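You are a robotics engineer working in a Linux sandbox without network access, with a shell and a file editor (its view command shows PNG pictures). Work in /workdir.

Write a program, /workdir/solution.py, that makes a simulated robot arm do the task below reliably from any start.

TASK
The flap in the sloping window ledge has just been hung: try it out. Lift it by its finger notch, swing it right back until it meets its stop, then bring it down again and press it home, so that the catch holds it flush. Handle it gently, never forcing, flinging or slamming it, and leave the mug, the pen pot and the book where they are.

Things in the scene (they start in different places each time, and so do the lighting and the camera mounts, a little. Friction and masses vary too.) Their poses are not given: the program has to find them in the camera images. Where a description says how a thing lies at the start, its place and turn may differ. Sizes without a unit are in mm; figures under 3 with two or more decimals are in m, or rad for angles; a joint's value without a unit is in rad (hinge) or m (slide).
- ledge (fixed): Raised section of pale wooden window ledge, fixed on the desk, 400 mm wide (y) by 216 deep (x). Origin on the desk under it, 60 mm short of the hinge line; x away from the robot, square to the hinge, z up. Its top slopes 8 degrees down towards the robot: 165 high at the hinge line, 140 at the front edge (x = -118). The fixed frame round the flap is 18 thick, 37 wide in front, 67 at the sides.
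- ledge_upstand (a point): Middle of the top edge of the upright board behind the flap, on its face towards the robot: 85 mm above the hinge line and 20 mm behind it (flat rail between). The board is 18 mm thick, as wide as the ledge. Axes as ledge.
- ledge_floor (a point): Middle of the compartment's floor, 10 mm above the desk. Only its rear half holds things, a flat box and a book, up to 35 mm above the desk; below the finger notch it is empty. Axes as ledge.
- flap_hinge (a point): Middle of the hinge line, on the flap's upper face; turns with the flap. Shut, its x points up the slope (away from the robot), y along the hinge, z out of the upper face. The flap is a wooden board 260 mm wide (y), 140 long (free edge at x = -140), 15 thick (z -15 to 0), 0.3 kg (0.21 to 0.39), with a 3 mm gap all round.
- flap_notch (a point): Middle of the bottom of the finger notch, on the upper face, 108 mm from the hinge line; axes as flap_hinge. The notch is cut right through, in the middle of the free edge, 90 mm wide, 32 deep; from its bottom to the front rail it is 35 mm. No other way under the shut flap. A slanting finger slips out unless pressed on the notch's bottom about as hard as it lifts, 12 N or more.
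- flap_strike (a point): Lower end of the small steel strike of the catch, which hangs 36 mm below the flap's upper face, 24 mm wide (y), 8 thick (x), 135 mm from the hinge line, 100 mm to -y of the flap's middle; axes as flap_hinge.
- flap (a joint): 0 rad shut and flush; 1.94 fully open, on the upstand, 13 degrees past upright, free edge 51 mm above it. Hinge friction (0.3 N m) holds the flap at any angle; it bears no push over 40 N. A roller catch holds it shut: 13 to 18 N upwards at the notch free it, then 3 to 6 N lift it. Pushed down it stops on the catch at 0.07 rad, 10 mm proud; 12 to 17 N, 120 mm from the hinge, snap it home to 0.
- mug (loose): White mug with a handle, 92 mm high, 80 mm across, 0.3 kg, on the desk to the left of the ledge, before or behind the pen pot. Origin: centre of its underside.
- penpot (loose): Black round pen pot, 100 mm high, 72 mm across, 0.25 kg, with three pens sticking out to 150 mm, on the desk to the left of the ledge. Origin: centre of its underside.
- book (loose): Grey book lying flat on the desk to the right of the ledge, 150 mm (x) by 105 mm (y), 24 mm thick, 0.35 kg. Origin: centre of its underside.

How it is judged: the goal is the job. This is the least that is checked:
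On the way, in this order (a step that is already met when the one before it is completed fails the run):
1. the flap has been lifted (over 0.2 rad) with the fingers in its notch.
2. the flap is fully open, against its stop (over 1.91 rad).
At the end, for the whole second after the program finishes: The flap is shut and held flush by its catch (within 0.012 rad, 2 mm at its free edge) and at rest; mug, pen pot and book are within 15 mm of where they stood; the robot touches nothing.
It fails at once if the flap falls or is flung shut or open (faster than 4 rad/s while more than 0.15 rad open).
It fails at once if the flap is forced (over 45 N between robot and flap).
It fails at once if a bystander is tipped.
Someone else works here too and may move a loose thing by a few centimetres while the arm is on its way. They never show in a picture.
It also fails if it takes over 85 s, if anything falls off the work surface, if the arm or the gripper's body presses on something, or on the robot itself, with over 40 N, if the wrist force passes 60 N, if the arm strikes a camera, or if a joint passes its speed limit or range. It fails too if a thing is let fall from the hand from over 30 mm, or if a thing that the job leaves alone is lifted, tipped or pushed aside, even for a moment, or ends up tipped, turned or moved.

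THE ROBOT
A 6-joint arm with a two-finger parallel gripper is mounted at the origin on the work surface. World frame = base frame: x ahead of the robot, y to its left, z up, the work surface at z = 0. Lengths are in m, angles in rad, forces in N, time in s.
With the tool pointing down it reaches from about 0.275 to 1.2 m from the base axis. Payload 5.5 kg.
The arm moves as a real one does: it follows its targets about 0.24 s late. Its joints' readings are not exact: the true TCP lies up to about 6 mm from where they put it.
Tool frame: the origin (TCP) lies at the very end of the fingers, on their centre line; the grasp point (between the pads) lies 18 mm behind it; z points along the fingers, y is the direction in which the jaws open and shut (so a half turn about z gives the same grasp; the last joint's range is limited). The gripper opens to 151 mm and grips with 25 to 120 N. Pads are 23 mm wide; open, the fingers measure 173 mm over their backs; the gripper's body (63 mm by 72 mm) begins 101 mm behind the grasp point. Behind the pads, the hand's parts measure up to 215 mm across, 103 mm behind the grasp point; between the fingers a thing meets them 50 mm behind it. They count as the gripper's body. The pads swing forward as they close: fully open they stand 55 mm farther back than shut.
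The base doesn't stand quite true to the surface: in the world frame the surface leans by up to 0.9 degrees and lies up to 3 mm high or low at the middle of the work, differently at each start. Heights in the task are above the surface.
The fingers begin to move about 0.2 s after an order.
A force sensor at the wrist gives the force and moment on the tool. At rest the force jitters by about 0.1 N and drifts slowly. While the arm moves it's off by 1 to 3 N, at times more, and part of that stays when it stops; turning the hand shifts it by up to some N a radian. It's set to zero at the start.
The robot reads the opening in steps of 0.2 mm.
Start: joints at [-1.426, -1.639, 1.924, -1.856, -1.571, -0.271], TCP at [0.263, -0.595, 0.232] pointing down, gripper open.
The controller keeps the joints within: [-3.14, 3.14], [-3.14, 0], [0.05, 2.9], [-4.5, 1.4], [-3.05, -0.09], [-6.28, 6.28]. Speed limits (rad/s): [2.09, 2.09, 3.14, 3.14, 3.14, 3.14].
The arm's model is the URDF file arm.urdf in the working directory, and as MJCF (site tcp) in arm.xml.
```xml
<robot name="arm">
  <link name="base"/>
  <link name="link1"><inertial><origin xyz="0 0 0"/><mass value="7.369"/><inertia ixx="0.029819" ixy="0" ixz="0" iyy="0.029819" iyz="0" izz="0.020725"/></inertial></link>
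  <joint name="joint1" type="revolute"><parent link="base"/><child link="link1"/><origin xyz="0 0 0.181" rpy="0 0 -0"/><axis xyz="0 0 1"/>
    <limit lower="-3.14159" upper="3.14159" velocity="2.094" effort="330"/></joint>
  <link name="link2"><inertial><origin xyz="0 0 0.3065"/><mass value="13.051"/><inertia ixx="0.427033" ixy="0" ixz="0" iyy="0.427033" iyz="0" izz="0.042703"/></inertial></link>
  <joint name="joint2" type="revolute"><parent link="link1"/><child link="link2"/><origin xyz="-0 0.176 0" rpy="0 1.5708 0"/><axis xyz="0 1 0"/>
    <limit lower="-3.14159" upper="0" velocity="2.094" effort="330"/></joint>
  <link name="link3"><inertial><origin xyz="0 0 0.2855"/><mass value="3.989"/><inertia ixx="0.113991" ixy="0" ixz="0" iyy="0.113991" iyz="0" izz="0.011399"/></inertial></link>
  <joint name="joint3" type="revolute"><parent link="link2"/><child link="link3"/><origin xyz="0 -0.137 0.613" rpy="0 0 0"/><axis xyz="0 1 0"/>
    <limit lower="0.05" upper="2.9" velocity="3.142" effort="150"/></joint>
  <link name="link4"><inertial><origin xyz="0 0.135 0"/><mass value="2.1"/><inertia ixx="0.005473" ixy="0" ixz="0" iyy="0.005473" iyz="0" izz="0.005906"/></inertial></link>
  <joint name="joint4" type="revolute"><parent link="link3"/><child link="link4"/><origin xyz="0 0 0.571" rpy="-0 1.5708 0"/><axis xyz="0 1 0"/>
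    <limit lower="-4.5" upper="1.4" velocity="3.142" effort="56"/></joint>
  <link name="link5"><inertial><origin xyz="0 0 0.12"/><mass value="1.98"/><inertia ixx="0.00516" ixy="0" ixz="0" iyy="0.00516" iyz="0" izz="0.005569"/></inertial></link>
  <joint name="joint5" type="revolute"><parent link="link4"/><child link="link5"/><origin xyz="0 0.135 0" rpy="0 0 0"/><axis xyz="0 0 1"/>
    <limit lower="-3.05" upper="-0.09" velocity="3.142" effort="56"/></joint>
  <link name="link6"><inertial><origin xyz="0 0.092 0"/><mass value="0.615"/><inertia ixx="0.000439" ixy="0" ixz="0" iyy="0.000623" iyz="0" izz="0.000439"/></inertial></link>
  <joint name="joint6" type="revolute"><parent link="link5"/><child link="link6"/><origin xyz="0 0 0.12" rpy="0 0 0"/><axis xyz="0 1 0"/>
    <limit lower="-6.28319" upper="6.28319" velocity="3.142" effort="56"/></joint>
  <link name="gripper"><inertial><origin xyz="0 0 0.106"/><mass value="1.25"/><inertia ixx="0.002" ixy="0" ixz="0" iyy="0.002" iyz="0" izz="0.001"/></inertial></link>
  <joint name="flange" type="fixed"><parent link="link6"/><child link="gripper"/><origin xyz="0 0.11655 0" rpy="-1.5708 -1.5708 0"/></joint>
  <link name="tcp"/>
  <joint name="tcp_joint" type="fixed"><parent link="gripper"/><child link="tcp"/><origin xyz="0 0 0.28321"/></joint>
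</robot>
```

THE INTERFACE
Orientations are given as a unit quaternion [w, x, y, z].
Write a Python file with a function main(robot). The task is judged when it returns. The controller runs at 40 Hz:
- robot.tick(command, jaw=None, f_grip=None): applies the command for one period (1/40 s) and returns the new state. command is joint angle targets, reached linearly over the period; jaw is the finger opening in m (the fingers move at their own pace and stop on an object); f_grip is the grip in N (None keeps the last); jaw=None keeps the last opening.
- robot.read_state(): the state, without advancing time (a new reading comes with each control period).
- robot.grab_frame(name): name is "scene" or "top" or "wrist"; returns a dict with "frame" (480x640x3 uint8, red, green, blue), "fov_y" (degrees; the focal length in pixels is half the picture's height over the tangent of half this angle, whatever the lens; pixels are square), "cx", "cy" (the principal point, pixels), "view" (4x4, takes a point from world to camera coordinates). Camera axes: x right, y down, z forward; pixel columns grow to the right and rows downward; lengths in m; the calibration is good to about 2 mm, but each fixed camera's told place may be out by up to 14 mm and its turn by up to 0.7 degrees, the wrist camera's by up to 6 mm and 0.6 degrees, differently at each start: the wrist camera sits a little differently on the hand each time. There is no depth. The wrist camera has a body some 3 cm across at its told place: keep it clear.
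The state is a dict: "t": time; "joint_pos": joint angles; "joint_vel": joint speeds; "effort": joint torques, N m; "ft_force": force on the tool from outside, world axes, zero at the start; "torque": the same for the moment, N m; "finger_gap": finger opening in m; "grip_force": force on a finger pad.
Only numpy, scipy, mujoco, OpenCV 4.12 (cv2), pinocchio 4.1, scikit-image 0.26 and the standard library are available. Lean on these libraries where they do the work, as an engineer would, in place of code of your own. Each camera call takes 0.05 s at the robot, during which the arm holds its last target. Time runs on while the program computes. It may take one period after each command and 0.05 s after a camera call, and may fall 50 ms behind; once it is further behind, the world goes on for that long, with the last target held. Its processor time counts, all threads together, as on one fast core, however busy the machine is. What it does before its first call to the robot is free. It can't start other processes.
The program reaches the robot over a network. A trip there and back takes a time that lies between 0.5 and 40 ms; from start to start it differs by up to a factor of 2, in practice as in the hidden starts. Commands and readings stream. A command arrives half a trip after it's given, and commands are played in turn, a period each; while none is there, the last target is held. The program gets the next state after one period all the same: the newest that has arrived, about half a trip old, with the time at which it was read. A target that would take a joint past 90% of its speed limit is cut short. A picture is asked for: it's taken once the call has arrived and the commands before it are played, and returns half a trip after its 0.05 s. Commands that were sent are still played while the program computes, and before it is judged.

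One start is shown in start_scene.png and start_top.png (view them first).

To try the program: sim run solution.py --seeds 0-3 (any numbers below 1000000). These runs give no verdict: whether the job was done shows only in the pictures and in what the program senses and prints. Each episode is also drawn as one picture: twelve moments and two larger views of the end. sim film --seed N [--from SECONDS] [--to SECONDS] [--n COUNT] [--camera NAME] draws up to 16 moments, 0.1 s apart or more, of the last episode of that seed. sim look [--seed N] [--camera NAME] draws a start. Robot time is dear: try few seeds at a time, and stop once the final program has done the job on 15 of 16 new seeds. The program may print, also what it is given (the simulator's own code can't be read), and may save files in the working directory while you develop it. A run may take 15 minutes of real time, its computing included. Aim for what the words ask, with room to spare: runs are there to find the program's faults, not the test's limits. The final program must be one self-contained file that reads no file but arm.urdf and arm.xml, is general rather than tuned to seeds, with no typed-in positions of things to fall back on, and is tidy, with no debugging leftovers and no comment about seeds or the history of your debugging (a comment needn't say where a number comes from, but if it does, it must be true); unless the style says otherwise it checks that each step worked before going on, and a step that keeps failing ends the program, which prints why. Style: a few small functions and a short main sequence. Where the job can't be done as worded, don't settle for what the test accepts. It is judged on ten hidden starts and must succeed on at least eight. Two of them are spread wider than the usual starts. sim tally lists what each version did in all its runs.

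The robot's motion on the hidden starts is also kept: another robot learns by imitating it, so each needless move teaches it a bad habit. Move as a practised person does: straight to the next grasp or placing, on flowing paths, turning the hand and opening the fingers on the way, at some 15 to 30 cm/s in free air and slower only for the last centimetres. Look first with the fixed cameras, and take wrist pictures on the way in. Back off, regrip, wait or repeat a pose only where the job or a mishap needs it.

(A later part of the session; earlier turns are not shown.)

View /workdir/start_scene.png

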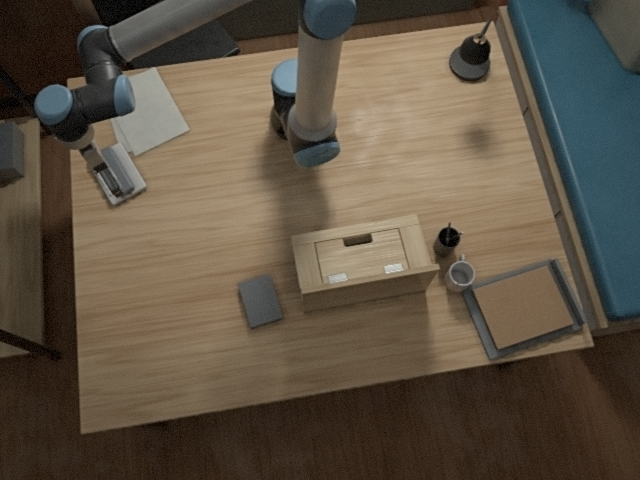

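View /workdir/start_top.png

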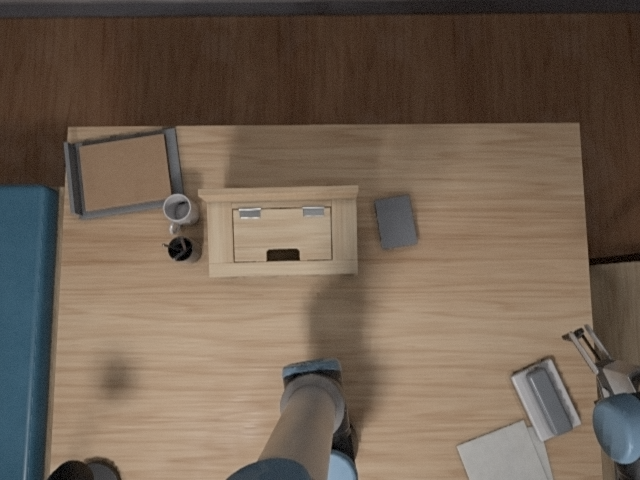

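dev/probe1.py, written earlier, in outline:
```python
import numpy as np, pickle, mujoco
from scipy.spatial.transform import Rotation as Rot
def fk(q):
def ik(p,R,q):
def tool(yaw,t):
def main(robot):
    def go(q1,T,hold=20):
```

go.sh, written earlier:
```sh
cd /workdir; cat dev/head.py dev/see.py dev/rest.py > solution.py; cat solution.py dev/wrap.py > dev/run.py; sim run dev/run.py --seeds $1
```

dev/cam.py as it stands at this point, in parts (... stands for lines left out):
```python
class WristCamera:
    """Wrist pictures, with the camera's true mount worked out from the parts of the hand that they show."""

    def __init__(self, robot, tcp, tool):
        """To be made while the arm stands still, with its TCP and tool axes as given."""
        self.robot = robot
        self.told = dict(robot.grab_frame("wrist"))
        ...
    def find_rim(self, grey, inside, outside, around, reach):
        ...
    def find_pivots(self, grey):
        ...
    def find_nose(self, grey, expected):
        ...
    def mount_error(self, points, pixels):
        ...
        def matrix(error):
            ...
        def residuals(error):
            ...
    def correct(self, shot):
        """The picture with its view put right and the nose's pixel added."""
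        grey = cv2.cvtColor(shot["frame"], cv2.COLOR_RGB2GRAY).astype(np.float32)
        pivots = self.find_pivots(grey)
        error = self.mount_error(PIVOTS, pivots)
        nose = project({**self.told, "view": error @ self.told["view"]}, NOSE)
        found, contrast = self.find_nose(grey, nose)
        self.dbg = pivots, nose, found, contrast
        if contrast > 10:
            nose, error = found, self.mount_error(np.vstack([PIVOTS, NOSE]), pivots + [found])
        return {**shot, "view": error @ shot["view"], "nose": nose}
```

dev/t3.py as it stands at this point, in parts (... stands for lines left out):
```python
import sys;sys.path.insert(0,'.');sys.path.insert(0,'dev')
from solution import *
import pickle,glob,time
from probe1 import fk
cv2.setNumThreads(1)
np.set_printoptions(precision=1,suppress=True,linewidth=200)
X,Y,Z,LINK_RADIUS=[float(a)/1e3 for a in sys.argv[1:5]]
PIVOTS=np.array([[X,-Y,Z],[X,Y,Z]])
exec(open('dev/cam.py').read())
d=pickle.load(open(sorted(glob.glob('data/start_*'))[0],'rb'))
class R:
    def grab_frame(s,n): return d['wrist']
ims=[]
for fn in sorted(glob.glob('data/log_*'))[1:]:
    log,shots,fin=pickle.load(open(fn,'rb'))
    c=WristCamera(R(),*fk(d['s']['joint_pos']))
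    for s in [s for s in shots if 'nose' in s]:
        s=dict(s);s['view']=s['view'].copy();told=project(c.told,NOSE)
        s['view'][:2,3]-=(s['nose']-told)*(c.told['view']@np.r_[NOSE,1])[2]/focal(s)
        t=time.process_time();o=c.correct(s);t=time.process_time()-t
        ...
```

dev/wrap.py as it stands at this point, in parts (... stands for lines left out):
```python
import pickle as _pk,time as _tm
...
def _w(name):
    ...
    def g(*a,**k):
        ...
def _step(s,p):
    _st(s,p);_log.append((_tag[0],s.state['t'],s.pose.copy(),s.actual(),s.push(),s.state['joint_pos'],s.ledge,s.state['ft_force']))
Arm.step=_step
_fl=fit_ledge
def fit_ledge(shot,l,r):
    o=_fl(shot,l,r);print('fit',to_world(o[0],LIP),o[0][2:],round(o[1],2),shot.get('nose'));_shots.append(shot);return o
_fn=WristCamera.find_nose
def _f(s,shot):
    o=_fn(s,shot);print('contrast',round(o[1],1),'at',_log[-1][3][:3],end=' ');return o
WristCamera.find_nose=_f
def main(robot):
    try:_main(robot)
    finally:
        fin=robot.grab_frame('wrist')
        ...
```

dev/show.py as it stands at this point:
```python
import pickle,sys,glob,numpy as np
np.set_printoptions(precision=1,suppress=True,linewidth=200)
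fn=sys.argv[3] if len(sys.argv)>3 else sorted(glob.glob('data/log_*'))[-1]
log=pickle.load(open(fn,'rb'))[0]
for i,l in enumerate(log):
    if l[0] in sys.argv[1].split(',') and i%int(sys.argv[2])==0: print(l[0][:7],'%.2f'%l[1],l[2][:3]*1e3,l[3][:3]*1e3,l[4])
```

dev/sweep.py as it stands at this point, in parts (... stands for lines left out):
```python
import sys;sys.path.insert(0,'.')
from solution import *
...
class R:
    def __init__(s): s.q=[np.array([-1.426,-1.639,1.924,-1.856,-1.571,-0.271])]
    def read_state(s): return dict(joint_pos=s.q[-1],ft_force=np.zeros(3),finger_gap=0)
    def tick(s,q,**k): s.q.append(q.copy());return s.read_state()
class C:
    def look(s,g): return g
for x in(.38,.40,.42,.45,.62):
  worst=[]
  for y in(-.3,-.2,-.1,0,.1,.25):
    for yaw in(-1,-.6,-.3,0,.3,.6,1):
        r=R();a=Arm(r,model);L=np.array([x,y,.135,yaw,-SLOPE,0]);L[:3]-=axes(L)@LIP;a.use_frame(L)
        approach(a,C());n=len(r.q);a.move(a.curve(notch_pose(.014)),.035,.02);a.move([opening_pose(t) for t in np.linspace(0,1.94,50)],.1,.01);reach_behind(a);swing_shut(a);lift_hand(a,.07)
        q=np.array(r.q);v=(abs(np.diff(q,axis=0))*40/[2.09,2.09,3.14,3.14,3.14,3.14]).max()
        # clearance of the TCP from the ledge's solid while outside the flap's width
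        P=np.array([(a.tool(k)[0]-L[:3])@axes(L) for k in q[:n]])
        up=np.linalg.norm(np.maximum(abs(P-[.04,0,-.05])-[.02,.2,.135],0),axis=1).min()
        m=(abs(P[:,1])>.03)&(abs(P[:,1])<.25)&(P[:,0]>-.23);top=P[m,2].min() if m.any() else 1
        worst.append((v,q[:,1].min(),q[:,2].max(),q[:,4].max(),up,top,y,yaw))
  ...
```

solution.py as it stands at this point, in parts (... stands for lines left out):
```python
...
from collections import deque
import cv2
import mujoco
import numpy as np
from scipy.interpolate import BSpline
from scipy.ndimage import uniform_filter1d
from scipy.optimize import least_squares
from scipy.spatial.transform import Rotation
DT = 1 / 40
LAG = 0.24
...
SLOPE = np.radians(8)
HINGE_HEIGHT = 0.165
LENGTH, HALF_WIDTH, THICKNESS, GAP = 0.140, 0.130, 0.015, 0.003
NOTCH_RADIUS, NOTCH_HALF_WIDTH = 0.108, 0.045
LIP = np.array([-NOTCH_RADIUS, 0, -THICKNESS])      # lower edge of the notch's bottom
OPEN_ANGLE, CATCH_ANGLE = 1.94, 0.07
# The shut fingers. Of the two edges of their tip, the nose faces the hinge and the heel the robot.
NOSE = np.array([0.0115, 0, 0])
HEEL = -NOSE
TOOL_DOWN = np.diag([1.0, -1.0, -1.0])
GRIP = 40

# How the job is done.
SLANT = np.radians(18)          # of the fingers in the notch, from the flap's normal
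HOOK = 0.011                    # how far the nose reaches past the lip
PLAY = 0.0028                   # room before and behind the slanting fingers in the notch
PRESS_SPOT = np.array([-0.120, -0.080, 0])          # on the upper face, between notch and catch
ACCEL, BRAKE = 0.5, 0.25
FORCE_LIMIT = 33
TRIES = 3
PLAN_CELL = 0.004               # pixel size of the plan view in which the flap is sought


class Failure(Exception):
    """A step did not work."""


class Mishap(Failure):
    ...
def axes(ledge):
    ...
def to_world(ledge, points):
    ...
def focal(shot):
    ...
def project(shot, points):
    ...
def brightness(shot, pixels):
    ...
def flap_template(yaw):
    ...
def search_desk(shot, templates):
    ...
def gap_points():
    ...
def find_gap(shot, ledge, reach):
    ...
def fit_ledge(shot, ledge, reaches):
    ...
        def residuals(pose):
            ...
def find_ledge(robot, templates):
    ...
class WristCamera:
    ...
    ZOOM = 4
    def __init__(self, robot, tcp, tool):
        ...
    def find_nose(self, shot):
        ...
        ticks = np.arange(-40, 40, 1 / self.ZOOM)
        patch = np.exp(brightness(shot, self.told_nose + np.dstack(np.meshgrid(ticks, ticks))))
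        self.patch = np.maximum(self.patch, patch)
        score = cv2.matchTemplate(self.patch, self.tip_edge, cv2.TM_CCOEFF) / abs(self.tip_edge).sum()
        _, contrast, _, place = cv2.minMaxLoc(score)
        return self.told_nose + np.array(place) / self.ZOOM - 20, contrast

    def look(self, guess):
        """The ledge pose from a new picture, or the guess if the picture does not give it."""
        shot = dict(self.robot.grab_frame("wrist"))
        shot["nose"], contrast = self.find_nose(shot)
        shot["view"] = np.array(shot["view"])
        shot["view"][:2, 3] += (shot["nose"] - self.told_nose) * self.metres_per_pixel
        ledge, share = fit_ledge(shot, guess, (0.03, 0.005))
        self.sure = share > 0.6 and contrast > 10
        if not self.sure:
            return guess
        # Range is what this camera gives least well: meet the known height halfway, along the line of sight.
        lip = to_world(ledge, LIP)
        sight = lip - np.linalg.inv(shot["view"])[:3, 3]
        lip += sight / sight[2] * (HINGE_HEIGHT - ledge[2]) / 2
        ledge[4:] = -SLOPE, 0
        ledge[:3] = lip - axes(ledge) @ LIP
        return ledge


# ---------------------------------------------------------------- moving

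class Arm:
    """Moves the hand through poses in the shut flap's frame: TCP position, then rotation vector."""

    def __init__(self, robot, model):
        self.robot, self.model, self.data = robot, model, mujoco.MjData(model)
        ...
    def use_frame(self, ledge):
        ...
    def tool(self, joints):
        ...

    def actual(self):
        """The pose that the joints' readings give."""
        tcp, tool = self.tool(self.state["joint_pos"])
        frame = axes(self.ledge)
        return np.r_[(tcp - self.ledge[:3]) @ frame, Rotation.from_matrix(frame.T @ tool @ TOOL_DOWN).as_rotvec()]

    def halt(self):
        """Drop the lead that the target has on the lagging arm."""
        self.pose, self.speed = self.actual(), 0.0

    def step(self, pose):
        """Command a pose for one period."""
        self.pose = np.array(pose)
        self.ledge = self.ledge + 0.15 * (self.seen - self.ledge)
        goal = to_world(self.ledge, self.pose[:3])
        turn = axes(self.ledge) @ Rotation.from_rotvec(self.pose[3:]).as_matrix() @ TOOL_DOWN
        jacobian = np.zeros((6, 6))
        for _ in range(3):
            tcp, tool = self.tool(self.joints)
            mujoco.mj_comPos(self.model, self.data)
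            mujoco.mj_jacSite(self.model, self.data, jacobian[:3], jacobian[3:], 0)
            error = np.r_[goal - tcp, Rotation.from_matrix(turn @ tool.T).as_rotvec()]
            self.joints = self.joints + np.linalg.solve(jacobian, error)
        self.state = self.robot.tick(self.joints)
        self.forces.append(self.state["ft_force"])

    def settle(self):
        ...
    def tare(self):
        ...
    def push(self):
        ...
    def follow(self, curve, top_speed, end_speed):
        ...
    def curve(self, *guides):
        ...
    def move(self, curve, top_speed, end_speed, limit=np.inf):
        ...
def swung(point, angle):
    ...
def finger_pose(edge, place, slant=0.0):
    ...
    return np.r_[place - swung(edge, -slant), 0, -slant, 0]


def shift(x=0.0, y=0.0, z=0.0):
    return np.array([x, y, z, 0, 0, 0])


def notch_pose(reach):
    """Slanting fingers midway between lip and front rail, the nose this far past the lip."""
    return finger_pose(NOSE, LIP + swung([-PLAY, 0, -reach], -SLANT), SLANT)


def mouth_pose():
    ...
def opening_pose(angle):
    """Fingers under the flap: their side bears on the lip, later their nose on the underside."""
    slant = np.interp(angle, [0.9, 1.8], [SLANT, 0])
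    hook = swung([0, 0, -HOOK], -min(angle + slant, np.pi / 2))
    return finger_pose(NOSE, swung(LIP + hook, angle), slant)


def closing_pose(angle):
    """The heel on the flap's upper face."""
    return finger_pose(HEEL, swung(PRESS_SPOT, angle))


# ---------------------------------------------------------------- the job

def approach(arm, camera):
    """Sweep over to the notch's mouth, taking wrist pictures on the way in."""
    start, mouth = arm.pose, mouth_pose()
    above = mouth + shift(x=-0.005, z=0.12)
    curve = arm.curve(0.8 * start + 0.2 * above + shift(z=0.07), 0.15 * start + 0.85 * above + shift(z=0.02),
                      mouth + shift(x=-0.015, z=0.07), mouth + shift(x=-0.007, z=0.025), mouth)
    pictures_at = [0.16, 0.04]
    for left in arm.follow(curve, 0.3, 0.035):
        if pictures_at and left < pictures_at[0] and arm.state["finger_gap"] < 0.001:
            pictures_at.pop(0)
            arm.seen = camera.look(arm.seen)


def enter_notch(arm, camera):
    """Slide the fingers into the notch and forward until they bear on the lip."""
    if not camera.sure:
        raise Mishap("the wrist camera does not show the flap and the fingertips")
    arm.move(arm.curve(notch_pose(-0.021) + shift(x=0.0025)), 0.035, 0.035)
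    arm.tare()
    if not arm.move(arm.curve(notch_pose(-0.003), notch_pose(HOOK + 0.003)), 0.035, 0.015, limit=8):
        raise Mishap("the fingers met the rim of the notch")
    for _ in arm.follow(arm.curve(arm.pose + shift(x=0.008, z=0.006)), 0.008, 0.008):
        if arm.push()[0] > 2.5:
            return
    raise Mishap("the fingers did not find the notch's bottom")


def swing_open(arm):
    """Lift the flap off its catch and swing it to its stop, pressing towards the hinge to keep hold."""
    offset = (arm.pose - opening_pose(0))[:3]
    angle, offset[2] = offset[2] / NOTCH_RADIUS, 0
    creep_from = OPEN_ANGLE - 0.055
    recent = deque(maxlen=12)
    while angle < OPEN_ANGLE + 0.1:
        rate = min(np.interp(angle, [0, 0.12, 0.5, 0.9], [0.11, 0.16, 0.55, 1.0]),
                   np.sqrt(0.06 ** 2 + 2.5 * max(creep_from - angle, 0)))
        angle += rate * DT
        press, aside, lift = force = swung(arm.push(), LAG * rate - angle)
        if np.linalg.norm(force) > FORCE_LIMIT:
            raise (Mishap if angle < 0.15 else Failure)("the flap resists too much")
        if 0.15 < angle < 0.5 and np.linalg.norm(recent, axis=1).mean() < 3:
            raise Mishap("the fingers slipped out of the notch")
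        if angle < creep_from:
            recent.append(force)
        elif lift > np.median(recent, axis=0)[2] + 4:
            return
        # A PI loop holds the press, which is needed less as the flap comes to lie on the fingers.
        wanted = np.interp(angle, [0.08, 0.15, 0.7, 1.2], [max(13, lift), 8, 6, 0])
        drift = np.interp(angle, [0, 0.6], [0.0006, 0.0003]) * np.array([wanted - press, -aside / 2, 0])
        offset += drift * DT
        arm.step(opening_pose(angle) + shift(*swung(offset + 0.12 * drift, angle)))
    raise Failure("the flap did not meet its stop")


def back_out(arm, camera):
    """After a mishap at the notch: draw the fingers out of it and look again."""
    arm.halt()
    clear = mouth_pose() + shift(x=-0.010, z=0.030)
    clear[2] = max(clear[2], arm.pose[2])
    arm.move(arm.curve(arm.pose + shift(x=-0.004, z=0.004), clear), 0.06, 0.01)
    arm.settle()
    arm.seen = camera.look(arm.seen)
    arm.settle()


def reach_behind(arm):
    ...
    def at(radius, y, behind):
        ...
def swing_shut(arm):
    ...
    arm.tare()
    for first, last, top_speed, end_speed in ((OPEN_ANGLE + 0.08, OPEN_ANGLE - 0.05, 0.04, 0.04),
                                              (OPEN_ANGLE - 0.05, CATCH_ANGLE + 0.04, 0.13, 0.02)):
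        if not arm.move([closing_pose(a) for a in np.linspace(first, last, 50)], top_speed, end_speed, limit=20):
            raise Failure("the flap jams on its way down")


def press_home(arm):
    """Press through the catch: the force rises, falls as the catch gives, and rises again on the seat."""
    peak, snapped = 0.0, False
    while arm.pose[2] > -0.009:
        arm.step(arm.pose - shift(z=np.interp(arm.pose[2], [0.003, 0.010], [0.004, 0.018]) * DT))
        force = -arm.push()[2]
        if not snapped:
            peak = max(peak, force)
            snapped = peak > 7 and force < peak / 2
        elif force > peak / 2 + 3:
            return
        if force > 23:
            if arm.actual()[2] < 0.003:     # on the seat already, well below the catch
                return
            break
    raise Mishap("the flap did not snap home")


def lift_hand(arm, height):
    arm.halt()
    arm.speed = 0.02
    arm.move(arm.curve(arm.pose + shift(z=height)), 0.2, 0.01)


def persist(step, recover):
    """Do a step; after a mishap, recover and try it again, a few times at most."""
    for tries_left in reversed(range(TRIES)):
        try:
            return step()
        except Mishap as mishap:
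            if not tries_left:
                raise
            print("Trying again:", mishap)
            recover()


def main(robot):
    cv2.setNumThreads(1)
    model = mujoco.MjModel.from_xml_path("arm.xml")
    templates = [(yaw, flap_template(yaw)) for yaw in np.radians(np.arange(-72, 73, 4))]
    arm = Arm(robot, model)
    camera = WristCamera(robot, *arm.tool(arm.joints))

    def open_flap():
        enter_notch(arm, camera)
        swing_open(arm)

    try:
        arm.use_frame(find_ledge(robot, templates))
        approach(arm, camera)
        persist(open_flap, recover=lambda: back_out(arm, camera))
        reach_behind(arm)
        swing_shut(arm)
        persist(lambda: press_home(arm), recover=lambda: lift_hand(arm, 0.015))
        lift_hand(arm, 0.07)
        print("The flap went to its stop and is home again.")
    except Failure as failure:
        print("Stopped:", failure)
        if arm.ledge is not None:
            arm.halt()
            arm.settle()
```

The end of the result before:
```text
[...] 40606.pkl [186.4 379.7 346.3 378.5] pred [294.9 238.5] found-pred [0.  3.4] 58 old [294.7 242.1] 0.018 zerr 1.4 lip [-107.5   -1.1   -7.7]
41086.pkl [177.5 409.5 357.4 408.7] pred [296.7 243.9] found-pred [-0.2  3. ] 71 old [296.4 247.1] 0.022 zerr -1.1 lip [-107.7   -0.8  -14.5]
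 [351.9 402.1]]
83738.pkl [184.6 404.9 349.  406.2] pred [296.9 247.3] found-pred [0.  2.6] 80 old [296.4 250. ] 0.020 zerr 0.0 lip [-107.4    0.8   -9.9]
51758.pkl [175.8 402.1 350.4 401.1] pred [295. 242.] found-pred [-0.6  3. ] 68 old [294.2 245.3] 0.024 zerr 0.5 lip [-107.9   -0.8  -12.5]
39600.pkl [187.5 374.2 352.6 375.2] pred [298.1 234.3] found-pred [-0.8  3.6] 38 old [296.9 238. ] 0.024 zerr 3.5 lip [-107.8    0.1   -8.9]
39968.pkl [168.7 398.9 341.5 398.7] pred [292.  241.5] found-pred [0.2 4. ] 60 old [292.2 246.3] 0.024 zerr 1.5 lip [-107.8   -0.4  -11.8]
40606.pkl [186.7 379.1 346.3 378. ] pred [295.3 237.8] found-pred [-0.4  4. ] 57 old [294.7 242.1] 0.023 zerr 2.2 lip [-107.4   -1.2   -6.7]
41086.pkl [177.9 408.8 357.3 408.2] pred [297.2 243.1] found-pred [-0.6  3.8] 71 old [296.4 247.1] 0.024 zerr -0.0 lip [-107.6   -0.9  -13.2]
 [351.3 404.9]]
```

```bash
cd /workdir; python - <<'E'
s=open('dev/rest.py').read()
a=s.index('class WristCamera');b=s.index('# ---------------------------------------------------------------- moving')
cam=open('dev/cam.py').read().replace("        self.dbg = pivots, nose, found, contrast\n","")
cam+='''
    def look(self, guess):
        """The ledge pose from a new picture, or the guess if the picture does not give it."""
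        ledge, share = fit_ledge(self.correct(self.robot.grab_frame("wrist")), guess, (0.03, 0.005))
        self.sure = share > 0.6 and abs(ledge[2] - HINGE_HEIGHT) < 0.02
        if not self.sure:
            return guess
        # The slope is known better than it can be seen: put it back, keeping the lip in place.
        lip = to_world(ledge, LIP)
        ledge[4:] = -SLOPE, 0
        ledge[:3] = lip - axes(ledge) @ LIP
        return ledge


'''
s=s[:a]+cam+s[b:]
a=s.index('def press_home');b=s.index('def lift_hand')
s=s[:a]+'''def press_home(arm):
    """Press through the catch, whose force dies away as the flap sinks, until the flap meets its seat."""
    catch_height = -np.inf
    while arm.pose[2] > -0.009:
        arm.step(arm.pose - shift(z=np.interp(arm.pose[2], [0.002, 0.009], [0.004, 0.018]) * DT))
        force, height = -arm.push()[2], arm.actual()[2]
        if force > 6:
            catch_height = max(catch_height, height)
        if force > 8 and catch_height - height > 0.0065:
            return
        if force > 23:
            if height < 0.003:      # too low for the catch: the flap was home already
                return
            break
    raise Mishap("the flap did not snap home")


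'''+s[b:]
s=s.replace("notch_pose(HOOK + 0.003))","notch_pose(HOOK + 0.002) + shift(x=0.0007))").replace("shift(x=0.008, z=0.006)","shift(x=0.007, z=0.005)")
s=s.replace('''    if not arm.move(arm.curve(notch_pose(-0.003), notch_pose(HOOK + 0.002) + shift(x=0.0007)), 0.035, 0.015, limit=8):''','''    way_in = arm.curve(notch_pose(-0.003), notch_pose(HOOK + 0.002) + shift(x=0.0007))
    if not arm.move(way_in, 0.035, 0.015, limit=8):''')
s=s.replace("does not show the flap and the fingertips","does not show the shut flap")
open('dev/rest.py','w').write(s)
s=open('dev/head.py').read()
s=s.replace('''GRIP = 40
''','''GRIP = 40

# Landmarks on the hand for the wrist camera: the pivots of the outer finger links, and the links' end radius.
PIVOTS = np.array([[0.0183, -0.0236, -0.147], [0.0183, 0.0236, -0.147]])
LINK_RADIUS = 0.0078
''')
open('dev/head.py','w').write(s)
s=open('dev/wrap.py').read()
s=s.replace('''def _f(s,shot):
    o=_fn(s,shot);print('contrast',round(o[1],1),'at',_log[-1][3][:3],end=' ');return o''','''def _f(s,g,e):
    o=_fn(s,g,e);print('contrast %.0f'%o[1],(o[0]-e).round(1),end=' ');return o''')
open('dev/wrap.py','w').write(s)
E
sh dev/go.sh 8-11; cat > dev/speed.py <<'E'
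import pickle,sys,glob,numpy as np
log=pickle.load(open(sorted(glob.glob('data/log_*'))[-1],'rb'))[0]
sys.path.insert(0,'dev');from probe1 import fk
P=np.array([fk(l[5])[0] for l in log]);t=np.array([l[1] for l in log])
v=np.linalg.norm(np.diff(P,axis=0),axis=1)/np.maximum(np.diff(t),1e-3)
print(' '.join('%.2f:%d'%(a,b*100) for a,b in zip(t[1:170:2],v[:170:2])))
E
python dev/speed.py
```

```text
seed 8: ran (18.12 s, 0.22 s of it while the program computed)
  peaks (forces smoothed over 0.04 s; joint_speed as a share of its limit): {'wrist_N': 19.94, 'joint_speed': 0.47}
  printed:
    fit [0.5138 0.0656 0.1407] [ 0.1706 -0.3143 -0.1396  0.0002] 1.0 None
    contrast 66 [0.8 0.4] fit [0.5146 0.075  0.1376] [ 0.1675 -0.2996 -0.1406  0.0003] 0.75 [292.7293 247.0579]
    contrast 55 [0.4 0.4] fit [0.5148 0.0756 0.1371] [ 0.167  -0.3013 -0.1404 -0.0001] 0.87 [292.4952 246.9471]
    The flap went to its stop and is home again.
    data/log_1799217868374.pkl
    approach      0.4-3.9 maxF 3.1 end [-131.4   -1.1   25. ]
    enter_notch   3.9-5.7 maxF 2.8 end [-115.    -0.   -30.4]
    swing_open    5.7-10.8 maxF 19.9 end [ 9.5 -0.5 95.5]
    reach_behind  10.9-12.4 maxF 13.2 end [ 71.8 -65.8 106.3]
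    swing_shut    12.4-14.7 maxF 4.4 end [-104.7  -80.    26. ]
    press_home    14.7-16.0 maxF 11.5 end [-107.7  -80.     1.6]
    lift_hand     16.0-16.8 maxF 16.8 end [-107.4  -80.    59.5]
seed 9: ran (17.78 s, 0.12 s of it while the program computed)
  peaks (forces smoothed over 0.04 s; joint_speed as a share of its limit): {'wrist_N': 18.99, 'joint_speed': 0.22}
  printed:
    fit [ 0.5417 -0.0371  0.1372] [ 0.167   0.5384 -0.1392 -0.0004] 1.0 None
    contrast 60 [ 0.6 -1.8] fit [ 0.5319 -0.0416  0.1363] [ 0.1661  0.5545 -0.1384 -0.0007] 1.0 [298.6517 244.0422]
    contrast 53 [ 0.2 -1.2] fit [ 0.5323 -0.0425  0.1365] [ 0.1661  0.5519 -0.1369 -0.0001] 0.93 [298.512  243.9632]
    The flap went to its stop and is home again.
    data/log_1799217869696.pkl
    approach      0.3-3.5 maxF 3.0 end [-131.8   -0.3   23.6]
    enter_notch   3.6-5.2 maxF 3.2 end [-115.9    0.   -30.7]
    swing_open    5.2-10.5 maxF 18.9 end [ 9.4  0.7 93.7]
    reach_behind  10.6-12.1 maxF 11.8 end [ 71.4 -66.9 106.3]
    swing_shut    12.1-14.4 maxF 4.2 end [-104.8  -80.3   26.1]
    press_home    14.4-15.6 maxF 11.4 end [-107.7  -80.1    2. ]
    lift_hand     15.7-16.4 maxF 16.0 end [-107.6  -80.4   59.9]
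seed 10: ran (18.74 s, 0.21 s of it while the program computed)
  peaks (forces smoothed over 0.04 s; joint_speed as a share of its limit): {'wrist_N': 19.44, 'joint_speed': 0.34}
  printed:
    fit [0.5146 0.041  0.135 ] [ 0.1649 -0.0065 -0.1392  0.0002] 0.97 None
    contrast 68 [-0.4  0. ] fit [0.517  0.0399 0.141 ] [ 0.1708  0.0107 -0.1386  0.0006] 1.0 [289.2109 248.0606]
    contrast 71 [-0.6  0. ] fit [0.5178 0.0407 0.1409] [ 0.1707  0.0109 -0.1388  0.0001] 0.9 [289.0109 248.0606]
    The flap went to its stop and is home again.
    data/log_1799217869986.pkl
    approach      0.4-3.8 maxF 3.0 end [-131.9   -1.1   24.5]
    enter_notch   3.8-5.4 maxF 3.2 end [-115.8    0.   -30.7]
    swing_open    5.5-10.9 maxF 19.8 end [10.4 -0.3 94.9]
    reach_behind  10.9-12.4 maxF 14.7 end [ 71.1 -67.7 106.3]
    swing_shut    12.4-14.7 maxF 4.2 end [-104.8  -80.1   25.9]
    press_home    14.7-16.6 maxF 12.1 end [-107.7  -80.    -0.6]
    lift_hand     16.6-17.4 maxF 18.5 end [-107.4  -80.2   57.3]
seed 11: ran (17.74 s, 0.16 s of it while the program computed)
  peaks (forces smoothed over 0.04 s; joint_speed as a share of its limit): {'wrist_N': 19.75, 'joint_speed': 0.49}
  printed:
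    fit [0.5233 0.1303 0.1321] [ 0.1621 -0.309  -0.1398 -0.0004] 1.0 None
    contrast 64 [ 1.  -0.2] fit [0.5408 0.1362 0.1343] [ 0.1646 -0.3011 -0.1437 -0.0002] 0.78 [298.7813 250.0066]
    contrast 52 [0.6 0.8] fit [0.5422 0.1345 0.1338] [ 0.1648 -0.3043 -0.1503  0.0005] 0.87 [298.419  250.7802]
    The flap went to its stop and is home again.
    data/log_1799217868394.pkl
    approach      0.3-4.0 maxF 3.5 end [-132.2   -0.7   25.4]
    enter_notch   4.0-5.7 maxF 3.1 end [-115.6   -0.   -30.7]
    swing_open    5.7-10.5 maxF 19.6 end [ 7.6 -0.5 97.3]
    reach_behind  10.6-12.1 maxF 14.5 end [ 71.5 -66.7 106.3]
    swing_shut    12.1-14.3 maxF 4.2 end [-104.6  -80.    26. ]
    press_home    14.4-15.6 maxF 12.7 end [-107.7  -80.     1.9]
    lift_hand     15.6-16.4 maxF 16.7 end [-107.4  -80.    59.9]
seed 8 drawn, picture: /workdir/pics/film_25_8.png
seed 9 drawn, picture: /workdir/pics/film_25_9.png
seed 10 drawn, picture: /workdir/pics/film_25_10.png
seed 11 drawn, picture: /workdir/pics/film_25_11.png
4 run
0.38:0 0.43:0 0.48:0 0.53:1 0.58:2 0.63:4 0.68:6 0.73:8 0.78:11 0.83:13 0.88:15 0.93:18 0.98:20 1.03:22 1.08:24 1.13:26 1.18:27 1.23:27 1.28:28 1.33:28 1.38:28 1.43:28 1.48:28 1.53:28 1.58:28 1.63:28 1.68:28 1.73:28 1.78:28 1.83:28 1.88:28 1.93:28 1.98:28 2.03:28 2.08:28 2.13:28 2.18:28 2.23:28 2.28:28 2.33:28 2.38:28 2.43:28 2.48:28 2.53:28 2.58:28 2.63:28 2.68:28 2.79:26 2.84:22 2.89:20 2.94:21 2.99:21 3.04:22 3.09:21 3.14:21 3.19:20 3.24:19 3.29:19 3.39:16 3.44:13 3.49:12 3.54:12 3.59:11 3.64:11 3.69:10 3.74:9 3.79:8 3.84:7 3.89:6 3.94:5 3.99:4 4.04:4 4.09:3 4.14:3 4.19:3 4.24:3 4.29:3 4.34:3 4.39:3 4.44:3 4.49:3 4.54:3 4.59:3 4.64:3 4.69:3
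```

```bash
cd /workdir; sed -i "s/sorted(glob.glob('data\/log_\*'))\[1:\]/sorted(glob.glob('data\/log_*'))[1:7]/" dev/t3.py; python dev/t3.py 18.3 23.6 -147 7.8 | awk 'NR%2==0';python dev/t3.py 18.2 23.8 -147 7.8 | awk 'NR%2==0'; sim film --seed 10 --from 4.5 --to 17 --n 16 --camera wrist
```

```text
83738.pkl [184.5 405.8 349.1 406.9] pred [296.6 250.2] found-pred [ 0.4 -0.2] 79 old [296.4 250. ] 0.017 zerr 0.0 lip [-107.9    1.   -12.5]
51758.pkl [175.6 402.8 350.5 401.7] pred [294.7 244.9] found-pred [-0.4  0.2] 68 old [294.2 245.3] 0.016 zerr -1.2 lip [-108.5   -0.7  -15.5]
39600.pkl [187.3 374.9 352.7 375.9] pred [297.8 237. ] found-pred [-0.6  1. ] 38 old [296.9 238. ] 0.018 zerr 1.8 lip [-108.1    0.3  -11.4]
39968.pkl [168.6 399.8 341.5 399.4] pred [291.6 244.5] found-pred [0.6 1.6] 66 old [292.2 246.3] 0.016 zerr -0.1 lip [-107.9   -0.3  -13.8]
40606.pkl [186.6 379.8 346.3 378.7] pred [295.  240.6] found-pred [-0.2  1.4] 58 old [294.7 242.1] 0.015 zerr 0.4 lip [-107.7   -1.1   -9.1]
41086.pkl [177.7 409.7 357.2 408.9] pred [296.9 246.1] found-pred [-0.4  0.8] 71 old [296.4 247.1] 0.016 zerr -1.9 lip [-108.2   -0.9  -15.7]
 [351.4 397. ]]
83738.pkl [184.6 405.8 348.9 406.9] pred [296.4 250.7] found-pred [ 0.6 -0.8] 79 old [296.4 250. ] 0.015 zerr 0.0 lip [-108.1    1.   -12. ]
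51758.pkl [175.7 402.8 350.4 401.8] pred [294.6 245.3] found-pred [-0.2 -0.2] 68 old [294.2 245.3] 0.015 zerr -0.5 lip [-108.5   -0.5  -15. ]
39600.pkl [187.3 374.9 352.5 375.8] pred [297.7 237.4] found-pred [-0.4  0.6] 38 old [296.9 238. ] 0.016 zerr 2.6 lip [-108.2    0.3  -10.7]
39968.pkl [168.7 399.8 341.6 399.4] pred [291.5 244.8] found-pred [0.6 1.2] 66 old [292.2 246.3] 0.015 zerr 0.5 lip [-108.    -0.4  -13.3]
40606.pkl [186.5 379.8 346.2 378.7] pred [294.9 240.9] found-pred [0. 1.] 58 old [294.7 242.1] 0.015 zerr 1.0 lip [-107.8   -1.    -8.6]
41086.pkl [177.7 409.7 357.3 408.8] pred [296.8 246.4] found-pred [-0.2  0.6] 71 old [296.4 247.1] 0.014 zerr -1.3 lip [-108.1   -0.7  -15.1]
 [352.1 397.3]]
picture: /workdir/pics/part_0_10.png
```

View /workdir/pics/part_0_10.png

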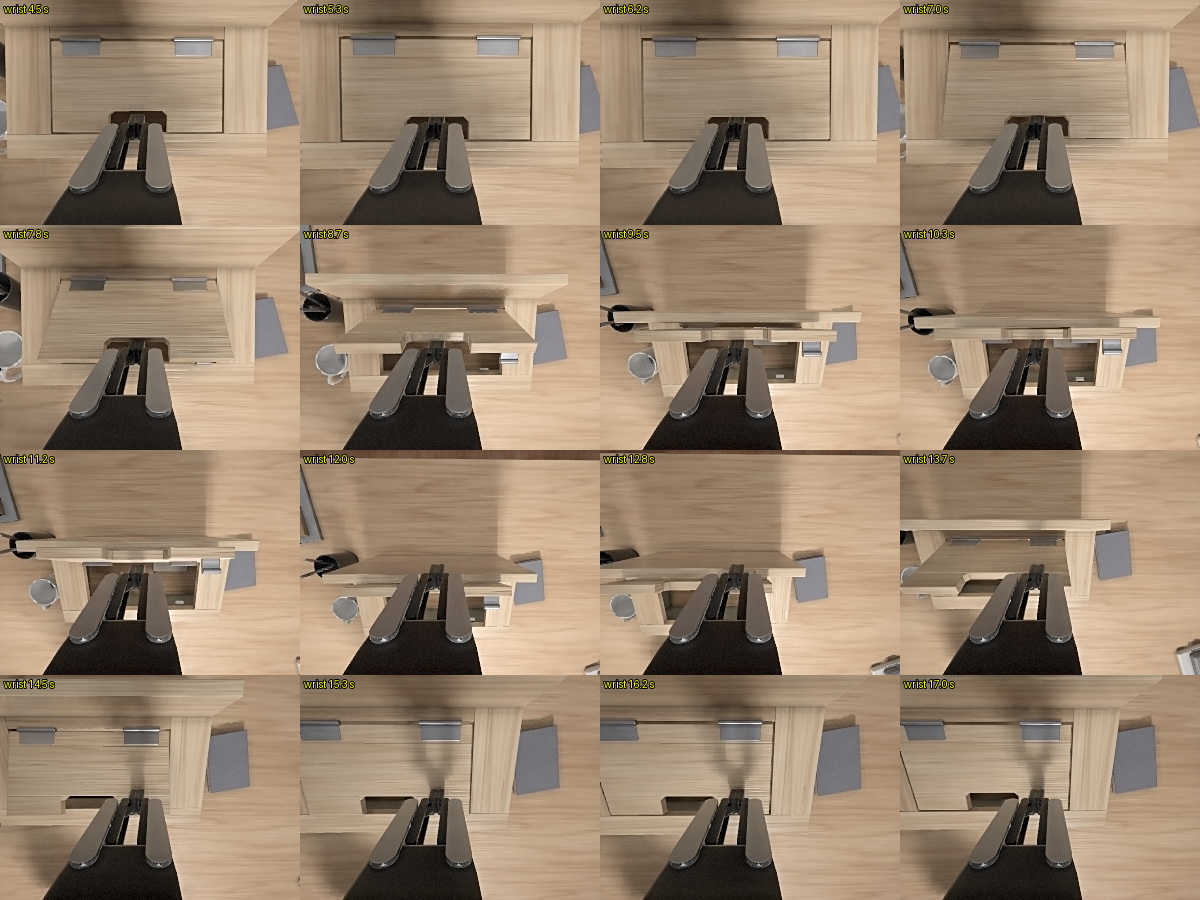

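```bash
cd /workdir; python - <<'E'
s=open('dev/head.py').read()
s=s.replace("[[0.0183, -0.0236, -0.147], [0.0183, 0.0236, -0.147]]","[[0.0182, -0.0238, -0.147], [0.0182, 0.0238, -0.147]]")
open('dev/head.py','w').write(s)
s=open('dev/rest.py').read()
s=s.replace("shift(x=0.0025)), 0.035, 0.035)","shift(x=0.0025)), 0.035, 0.025)").replace("way_in, 0.035, 0.015","way_in, 0.025, 0.015")
s=s.replace('''        jacobian = np.zeros((6, 6))
        for _ in range(3):
            tcp, tool = self.tool(self.joints)''','''        joints, jacobian = self.joints, np.zeros((6, 6))
        for _ in range(3):
            tcp, tool = self.tool(joints)''').replace('''            self.joints = self.joints + np.linalg.solve(jacobian, error)
        self.state = self.robot.tick(self.joints)''','''            joints = joints + np.linalg.solve(jacobian, error)
        if abs(joints - self.joints).max() > 0.1:
            raise Failure("the path leaves the arm's reach")
        self.joints = joints
        self.state = self.robot.tick(joints)''')
s=s.replace('''        self.pose, self.speed = self.actual(), 0.0''','''        self.joints, self.pose, self.speed = np.array(self.state["joint_pos"]), self.actual(), 0.0''')
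s=s.replace('''        if arm.ledge is not None:
            arm.halt()
            arm.settle()
''','''        robot.tick(arm.state["joint_pos"])
''')
open('dev/rest.py','w').write(s)
E
cat dev/head.py dev/see.py dev/rest.py > solution.py
for k in "0 -0.007,0,0 21" "1 0,0,0.012 22" "2 0.004,0,-0.003 23"; do set -- $k
cat solution.py dev/wrap.py > dev/f$1.py; cat >> dev/f$1.py <<E

_lk=WristCamera.look;_c=[0]
def _look(s,g):
    o=_lk(s,g).copy();_c[0]+=1
    if _c[0]==2:o[:3]+=axes(o)@[$2]
    return o
WristCamera.look=_look
E
sim run dev/f$1.py --seeds $3; done
```

```text
seed 21: ran (21.54 s, 0.18 s of it while the program computed)
  peaks (forces smoothed over 0.04 s; joint_speed as a share of its limit): {'wrist_N': 52.95, 'joint_speed': 0.37}
  printed:
    fit [0.5273 0.0273 0.1481] [ 0.1779 -0.1311 -0.1393 -0.0002] 1.0 None
    contrast 81 [ 1.  -0.6] fit [0.5183 0.0168 0.1379] [ 0.1675 -0.1192 -0.1375  0.0004] 0.92 [295.5597 242.0168]
    contrast 79 [ 1.  -0.6] fit [0.519  0.0167 0.1398] [ 0.1696 -0.119  -0.1381  0.0001] 0.9 [295.6406 242.0065]
    Trying again: the fingers met the rim of the notch
    contrast 79 [ 1.  -0.2] fit [0.5192 0.0168 0.14  ] [ 0.1697 -0.1197 -0.1376 -0.0001] 0.95 [295.5394 241.9688]
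    The flap went to its stop and is home again.
    data/log_1799217941335.pkl
    approach      0.3-3.7 maxF 3.5 end [-129.8   -0.7   23.9]
    enter_notch   3.7-8.8 maxF 34.6 end [-115.6    0.   -30.7]
    back_out      4.1-5.9 maxF 68.2 end [-139.3   -0.    39.1]
    swing_open    8.9-14.2 maxF 19.8 end [ 9.9  0.5 94.4]
    reach_behind  14.2-15.8 maxF 13.4 end [ 71.3 -67.4 106.3]
    swing_shut    15.8-18.0 maxF 4.0 end [-104.6  -80.2   26.1]
    press_home    18.1-19.4 maxF 13.3 end [-107.7  -80.1    1.5]
    lift_hand     19.4-20.2 maxF 16.6 end [-107.4  -80.2   59.5]
seed 21 drawn, picture: /workdir/pics/film_26_21.png
1 run
seed 22: ran (23.07 s, 0.19 s of it while the program computed)
  peaks (forces smoothed over 0.04 s; joint_speed as a share of its limit): {'wrist_N': 20.31, 'joint_speed': 0.29}
  printed:
    fit [ 0.4269 -0.0789  0.1395] [ 0.1694  0.1833 -0.1393 -0.0005] 1.0 None
    contrast 66 [ 0.4 -0.8] fit [ 0.434  -0.0753  0.1358] [ 0.1657  0.202  -0.1398  0.    ] 1.0 [296.165  246.0754]
    contrast 64 [ 0.4 -1. ] fit [ 0.4348 -0.0756  0.1381] [ 0.1681  0.2003 -0.1404  0.0001] 0.92 [296.1337 246.1135]
    Trying again: the fingers met the rim of the notch
    contrast 64 [ 0.2 -0.8] fit [ 0.435  -0.0756  0.1384] [ 0.1685  0.2    -0.1418 -0.0008] 0.92 [296.0006 246.1169]
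    The flap went to its stop and is home again.
    data/log_1799217973825.pkl
    approach      0.3-3.3 maxF 2.8 end [-132.5   -0.8   21.7]
    enter_notch   3.4-10.0 maxF 8.8 end [-116.2    0.   -30.8]
    back_out      4.9-7.2 maxF 23.2 end [-137.9    0.    41.3]
    swing_open    10.1-15.4 maxF 19.1 end [ 9.9  0.7 94.1]
    reach_behind  15.5-17.0 maxF 14.5 end [ 71.3 -67.1 106.3]
    swing_shut    17.0-19.3 maxF 5.1 end [-104.8  -80.4   26.1]
    press_home    19.3-20.9 maxF 12.2 end [-107.7  -80.1    0.4]
    lift_hand     20.9-21.7 maxF 14.9 end [-107.6  -80.4   58.3]
seed 22 drawn, picture: /workdir/pics/film_27_22.png
1 run
seed 23: ran (22.35 s, 0.24 s of it while the program computed)
  peaks (forces smoothed over 0.04 s; joint_speed as a share of its limit): {'wrist_N': 23.26, 'joint_speed': 0.32}
  printed:
    fit [0.5656 0.0996 0.1384] [ 0.1683  0.2595 -0.1396  0.0001] 1.0 None
    contrast 76 [0.4 0.2] fit [0.567  0.1105 0.1384] [ 0.1685  0.2791 -0.1414  0.0003] 1.0 [295.809  248.8595]
    contrast 76 [0.4 0.2] fit [0.5676 0.1106 0.14  ] [ 0.1701  0.2777 -0.1423  0.    ] 0.93 [295.809  248.8595]
    Trying again: the fingers met the rim of the notch
    contrast 76 [0.4 0.4] fit [0.568  0.1107 0.1402] [ 0.1706  0.2768 -0.1446 -0.0004] 0.92 [295.8086 248.9994]
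    The flap went to its stop and is home again.
    data/log_1799218006345.pkl
    approach      0.4-4.0 maxF 3.3 end [-133.3   -0.9   25. ]
    enter_notch   4.0-10.1 maxF 12.8 end [-115.6    0.   -30.7]
    back_out      5.1-7.2 maxF 26.6 end [-137.2   -0.    38.5]
    swing_open    10.2-15.1 maxF 20.4 end [ 8.1  1.  96.3]
    reach_behind  15.1-16.6 maxF 14.1 end [ 71.6 -66.1 106.2]
    swing_shut    16.6-18.9 maxF 4.0 end [-104.7  -80.2   26. ]
    press_home    18.9-20.2 maxF 12.1 end [-107.7  -80.1    1.7]
    lift_hand     20.2-21.0 maxF 15.9 end [-107.5  -80.2   59.7]
seed 23 drawn, picture: /workdir/pics/film_28_23.png
1 run
```

```bash
cd /workdir; python - <<'E'
s=open('dev/head.py').read()
s=s.replace('''SLANT = np.radians(18)          # of the fingers in the notch, from the flap's normal
''','''SLANTS = np.radians(np.arange(18, 9, -1))           # of the fingers in the notch, from the flap's normal; best first
''').replace('''PLAY = 0.0028                   # room before and behind the slanting fingers in the notch
''','').replace('''GRIP = 40
''','''GRIP = 40
WRIST = np.array([0, 0, -0.4])
WRIST_ROOM = 0.225              # nearer than this to the base axis, the arm is close to a singularity
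''')
s=s.replace("HOOK = 0.011                    #","HOOK = 0.011                                        #").replace("PLAN_CELL = 0.004               #","PLAN_CELL = 0.004                                   #")
open('dev/head.py','w').write(s)
s=open('dev/rest.py').read()
a=s.index('def notch_pose');b=s.index('def closing_pose')
s=s[:a]+'''def notch_pose(reach, slant):
    """Slanting fingers midway between lip and front rail, the nose this far past the lip."""
    play = (LENGTH + GAP - NOTCH_RADIUS) * np.cos(slant) - THICKNESS * np.sin(slant) - 2 * NOSE[0]
    return finger_pose(NOSE, LIP + swung([-play / 2, 0, -reach], -slant), slant)


def mouth_pose(slant):
    """Just above the notch, with about equal room before and behind the fingertips."""
    return notch_pose(-0.030, slant) + shift(x=0.003)


def opening_pose(angle, slant):
    """Fingers under the flap: their side bears on the lip; later, upright, their nose on the underside."""
    slant = np.interp(angle, [0.9, 1.8], [slant, 0])
    hook = swung([0, 0, -HOOK], -min(angle + slant, np.pi / 2))
    return finger_pose(NOSE, swung(LIP + hook, angle), slant)


'''+s[b:]
s=s.replace('''def approach(arm, camera):''','''def choose_slant(ledge):
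    """The best slant that keeps the wrist clear of the base axis."""
    for slant in SLANTS:
        wrist = to_world(ledge, mouth_pose(slant)[:3] + swung(TOOL_DOWN @ WRIST, -slant))
        if np.hypot(*wrist[:2]) > WRIST_ROOM:
            break
    return slant


def approach(arm, camera, slant):''')
s=s.replace("arm.pose, mouth_pose()","arm.pose, mouth_pose(slant)").replace("clear = mouth_pose()","clear = mouth_pose(slant)")
s=s.replace("def enter_notch(arm, camera)","def enter_notch(arm, camera, slant)").replace("def swing_open(arm)","def swing_open(arm, slant)").replace("def back_out(arm, camera)","def back_out(arm, camera, slant)")
s=s.replace("notch_pose(-0.021)","notch_pose(-0.021, slant)").replace("notch_pose(-0.003)","notch_pose(-0.003, slant)").replace("notch_pose(HOOK + 0.002)","notch_pose(HOOK + 0.002, slant)")
s=s.replace("opening_pose(0))","opening_pose(0, slant))").replace("opening_pose(angle) +","opening_pose(angle, slant) +")
s=s.replace("shift(x=0.007, z=0.005)","shift(x=0.009, z=0.020 * np.sin(slant))")
s=s.replace('''    def halt(self):
        """Drop the lead that the target has on the lagging arm."""
        self.joints, self.pose, self.speed = np.array(self.state["joint_pos"]), self.actual(), 0.0''','''    def halt(self, rebound=0.0):
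        """Drop the lead that the target has on the lagging arm; the next move starts at the rebound speed."""
        self.joints, self.pose, self.speed = np.array(self.state["joint_pos"]), self.actual(), rebound''')
s=s.replace("    arm.halt()\n    arm.speed = 0.03\n","    arm.halt(rebound=0.03)\n").replace("    arm.halt()\n    arm.speed = 0.02\n","    arm.halt(rebound=0.02)\n").replace("    arm.halt()\n    clear","    arm.halt(rebound=0.05)\n    clear")
s=s.replace('''def persist(''','''def open_flap(arm, camera, slant):
    enter_notch(arm, camera, slant)
    swing_open(arm, slant)


def persist(''').replace('''
    def open_flap():
        enter_notch(arm, camera)
        swing_open(arm)

''','').replace('''        approach(arm, camera)
        persist(open_flap, recover=lambda: back_out(arm, camera))''','''        slant = choose_slant(arm.ledge)
        approach(arm, camera, slant)
        persist(lambda: open_flap(arm, camera, slant), recover=lambda: back_out(arm, camera, slant))''')
open('dev/rest.py','w').write(s)
s=open('dev/sweep.py').read()
s=s.replace("approach(a,C())","sl=choose_slant(L);approach(a,C(),sl)").replace("notch_pose(.014)","notch_pose(.014,sl)").replace("opening_pose(t)","opening_pose(t,sl)").replace("(.38,.40,.42,.45,.62)","(.36,.38,.40,.42,.45,.68)")
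s=s.replace("worst.append((v,q[:,1].min(),q[:,2].max(),q[:,4].max(),up,top,y,yaw))","worst.append((v,q[:,1].min(),q[:,2].max(),q[:,4].max(),up,top,y,yaw,np.degrees(sl)))")
open('dev/sweep.py','w').write(s)
E
cat dev/head.py dev/see.py dev/rest.py > solution.py; python dev/sweep.py
cat solution.py dev/wrap.py > dev/f0.py; echo "SLANTS=np.radians([10])" >> dev/f0.py; sim run dev/f0.py --seeds 22,24; python dev/show.py swing_open 4 | head -30
```

```text
seed 22: ran (18.56 s, 0.15 s of it while the program computed)
  peaks (forces smoothed over 0.04 s; joint_speed as a share of its limit): {'wrist_N': 18.32, 'joint_speed': 0.23}
  printed:
    fit [ 0.4269 -0.0789  0.1395] [ 0.1694  0.1833 -0.1393 -0.0005] 1.0 None
    contrast 64 [ 0.4 -1. ] fit [ 0.4341 -0.075   0.136 ] [ 0.1659  0.2013 -0.1401  0.0001] 1.0 [296.1594 246.0345]
    contrast 73 [ 0.2 -1.2] fit [ 0.4348 -0.0753  0.1381] [ 0.1681  0.1992 -0.1405 -0.0009] 1.0 [295.9772 246.0861]
    The flap went to its stop and is home again.
    data/log_1799218108761.pkl
    approach      0.3-3.3 maxF 3.0 end [-130.3   -0.8   27.3]
    enter_notch   3.3-5.6 maxF 2.8 end [-117.9    0.   -29.5]
    swing_open    5.6-11.0 maxF 18.4 end [10.1  1.1 94.7]
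    reach_behind  11.0-12.5 maxF 12.5 end [ 71.2 -67.5 106.3]
    swing_shut    12.5-14.8 maxF 5.0 end [-104.8  -80.4   26.1]
    press_home    14.8-16.4 maxF 11.6 end [-107.7  -80.2    0.5]
    lift_hand     16.4-17.2 maxF 16.5 end [-107.6  -80.4   58.5]
seed 24: ran (19.13 s, 0.23 s of it while the program computed)
  peaks (forces smoothed over 0.04 s; joint_speed as a share of its limit): {'wrist_N': 21.46, 'joint_speed': 0.32}
  printed:
    fit [0.4452 0.0255 0.1322] [ 0.1621  0.0184 -0.1395  0.0001] 1.0 None
    contrast 62 [ 0.  -0.4] fit [0.4577 0.0094 0.1407] [ 0.1717  0.0232 -0.15    0.0003] 1.0 [287.7683 237.0388]
    contrast 73 [-0.2 -0.4] fit [0.4581 0.0107 0.1399] [ 0.1707  0.0235 -0.1478  0.0003] 0.93 [287.586 237.088]
    The flap went to its stop and is home again.
    data/log_1799218109457.pkl
    approach      0.4-3.7 maxF 3.2 end [-129.7   -1.    26.7]
    enter_notch   3.7-5.9 maxF 2.6 end [-118.     0.   -29.5]
    swing_open    6.0-11.0 maxF 22.0 end [ 9.4 -0.8 99.3]
    reach_behind  11.0-12.5 maxF 14.5 end [ 71.8 -65.6 106.3]
    swing_shut    12.5-14.7 maxF 4.3 end [-104.8  -80.    26. ]
    press_home    14.8-17.0 maxF 12.3 end [-107.7  -80.1   -2. ]
    lift_hand     17.0-17.8 maxF 16.3 end [-107.5  -80.2   55.9]
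seed 22 drawn, picture: /workdir/pics/film_30_22.png
seed 24 drawn, picture: /workdir/pics/film_30_24.png
2 run
swing_o 5.98 [-115.2   -0.   -28.2] [-117.9    0.   -29.5] [ 5.6  0.6 -1.4]
swing_o 6.08 [-115.7   -0.   -27.1] [-117.5    0.   -29.5] [14.4  0.7 -5. ]
swing_o 6.18 [-116.3   -0.1  -25.8] [-117.5    0.1  -29.3] [14.7  2.3  0.9]
swing_o 6.28 [-115.9   -0.3  -24.6] [-117.7    0.2  -28.8] [ 7.5  2.8 10. ]
swing_o 6.38 [-115.7   -0.3  -23.3] [-117.8    0.3  -27.8] [ 8.3  1.6 10.8]
swing_o 6.48 [-115.6   -0.3  -21.9] [-117.9    0.4  -26.8] [ 9.4  1.  12.1]
swing_o 6.58 [-115.5   -0.3  -20.5] [-118.     0.5  -25.8] [ 9.9  0.7 13.6]
swing_o 6.68 [-115.3   -0.3  -19. ] [-118.1    0.5  -24.7] [11.5  0.6 14.9]
swing_o 6.78 [-115.5   -0.3  -17.4] [-118.2    0.5  -23.5] [15.   0.8 13.3]
swing_o 6.88 [-116.2   -0.4  -15.7] [-118.3    0.5  -22.1] [17.4  0.7 10.3]
swing_o 6.98 [-116.8   -0.3  -13.9] [-118.5    0.4  -20.4] [19.5 -0.5  6. ]
swing_o 7.08 [-117.5   -0.3  -11.9] [-118.7    0.4  -18.5] [19.9 -1.7  2.5]
swing_o 7.18 [-117.7   -0.2   -9.8] [-119.     0.4  -16.5] [15.1 -0.8  5.4]
swing_o 7.28 [-117.8   -0.2   -7.4] [-119.3    0.4  -14.3] [13.6 -1.2  4.8]
swing_o 7.38 [-117.8   -0.2   -4.8] [-119.4    0.3  -12. ] [12.5 -0.9  4.6]
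swing_o 7.48 [-117.7   -0.2   -1.9] [-119.4    0.3   -9.6] [12.2 -0.6  4.4]
swing_o 7.58 [-117.5   -0.2    1.4] [-119.4    0.3   -7. ] [12.5 -0.5  3.9]
swing_o 7.68 [-117.1   -0.1    4.9] [-119.3    0.3   -4.1] [12.7 -0.7  3.9]
swing_o 7.78 [-116.6   -0.1    8.8] [-119.1    0.3   -1. ] [12.9 -1.   3.7]
swing_o 7.88 [-115.9   -0.1   13.2] [-118.8    0.3    2.5] [13.1  0.   2.7]
swing_o 7.98 [-114.8   -0.1   17.9] [-118.3    0.3    6.4] [14.2 -0.5  2.1]
swing_o 8.08 [-113.4   -0.1   23.1] [-117.6    0.3   10.6] [14.2 -0.4  2.1]
swing_o 8.18 [-111.5   -0.1   28.8] [-116.6    0.2   15.2] [15.6 -0.2  0.9]
swing_o 8.28 [-109.1   -0.1   35. ] [-115.2    0.2   20.3] [17.8  0.2  0. ]
swing_o 8.38 [-105.9   -0.1   41.8] [-113.4    0.2   25.9] [18.9  0.5 -0.8]
swing_o 8.48 [-101.8   -0.1   49.2] [-111.1    0.1   32.1] [20.1 -0.2 -3.1]
swing_o 8.58 [-96.7  -0.1  57.1] [-108.     0.    38.8] [20.8 -0.  -4.9]
swing_o 8.68 [-90.1  -0.1  65.4] [-103.9   -0.1   46.2] [20.5 -0.5 -6.8]
swing_o 8.78 [-82.4  -0.1  73.7] [-98.7  -0.1  54.2] [18.4  0.5 -7.3]
swing_o 8.88 [-73.8  -0.1  81. ] [-92.3  -0.2  62.6] [13.2  0.6 -5.4]
Traceback (most recent call last):
  File "/workdir/dev/sweep.py", line 16, in <module>
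    sl=choose_slant(L);approach(a,C(),sl);n=len(r.q);a.move(a.curve(notch_pose(.014,sl)),.035,.02);a.move([opening_pose(t,sl) for t in np.linspace(0,1.94,50)],.1,.01);reach_behind(a);swing_shut(a);lift_hand(a,.07)
                       ~~~~~~~~^^^^^^^^^^
  File "/workdir/solution.py", line 395, in approach
    for left in arm.follow(curve, 0.3, 0.035):
                ~~~~~~~~~~^^^^^^^^^^^^^^^^^^^
  File "/workdir/solution.py", line 321, in follow
    self.step([np.interp(way[-1] - left, way, column) for column in np.transpose(curve)])
    ~~~~~~~~~^^^^^^^^^^^^^^^^^^^^^^^^^^^^^^^^^^^^^^^^^^^^^^^^^^^^^^^^^^^^^^^^^^^^^^^^^^^^
  File "/workdir/solution.py", line 297, in step
    raise Failure("the path leaves the arm's reach")
solution.Failure: the path leaves the arm's reach
```

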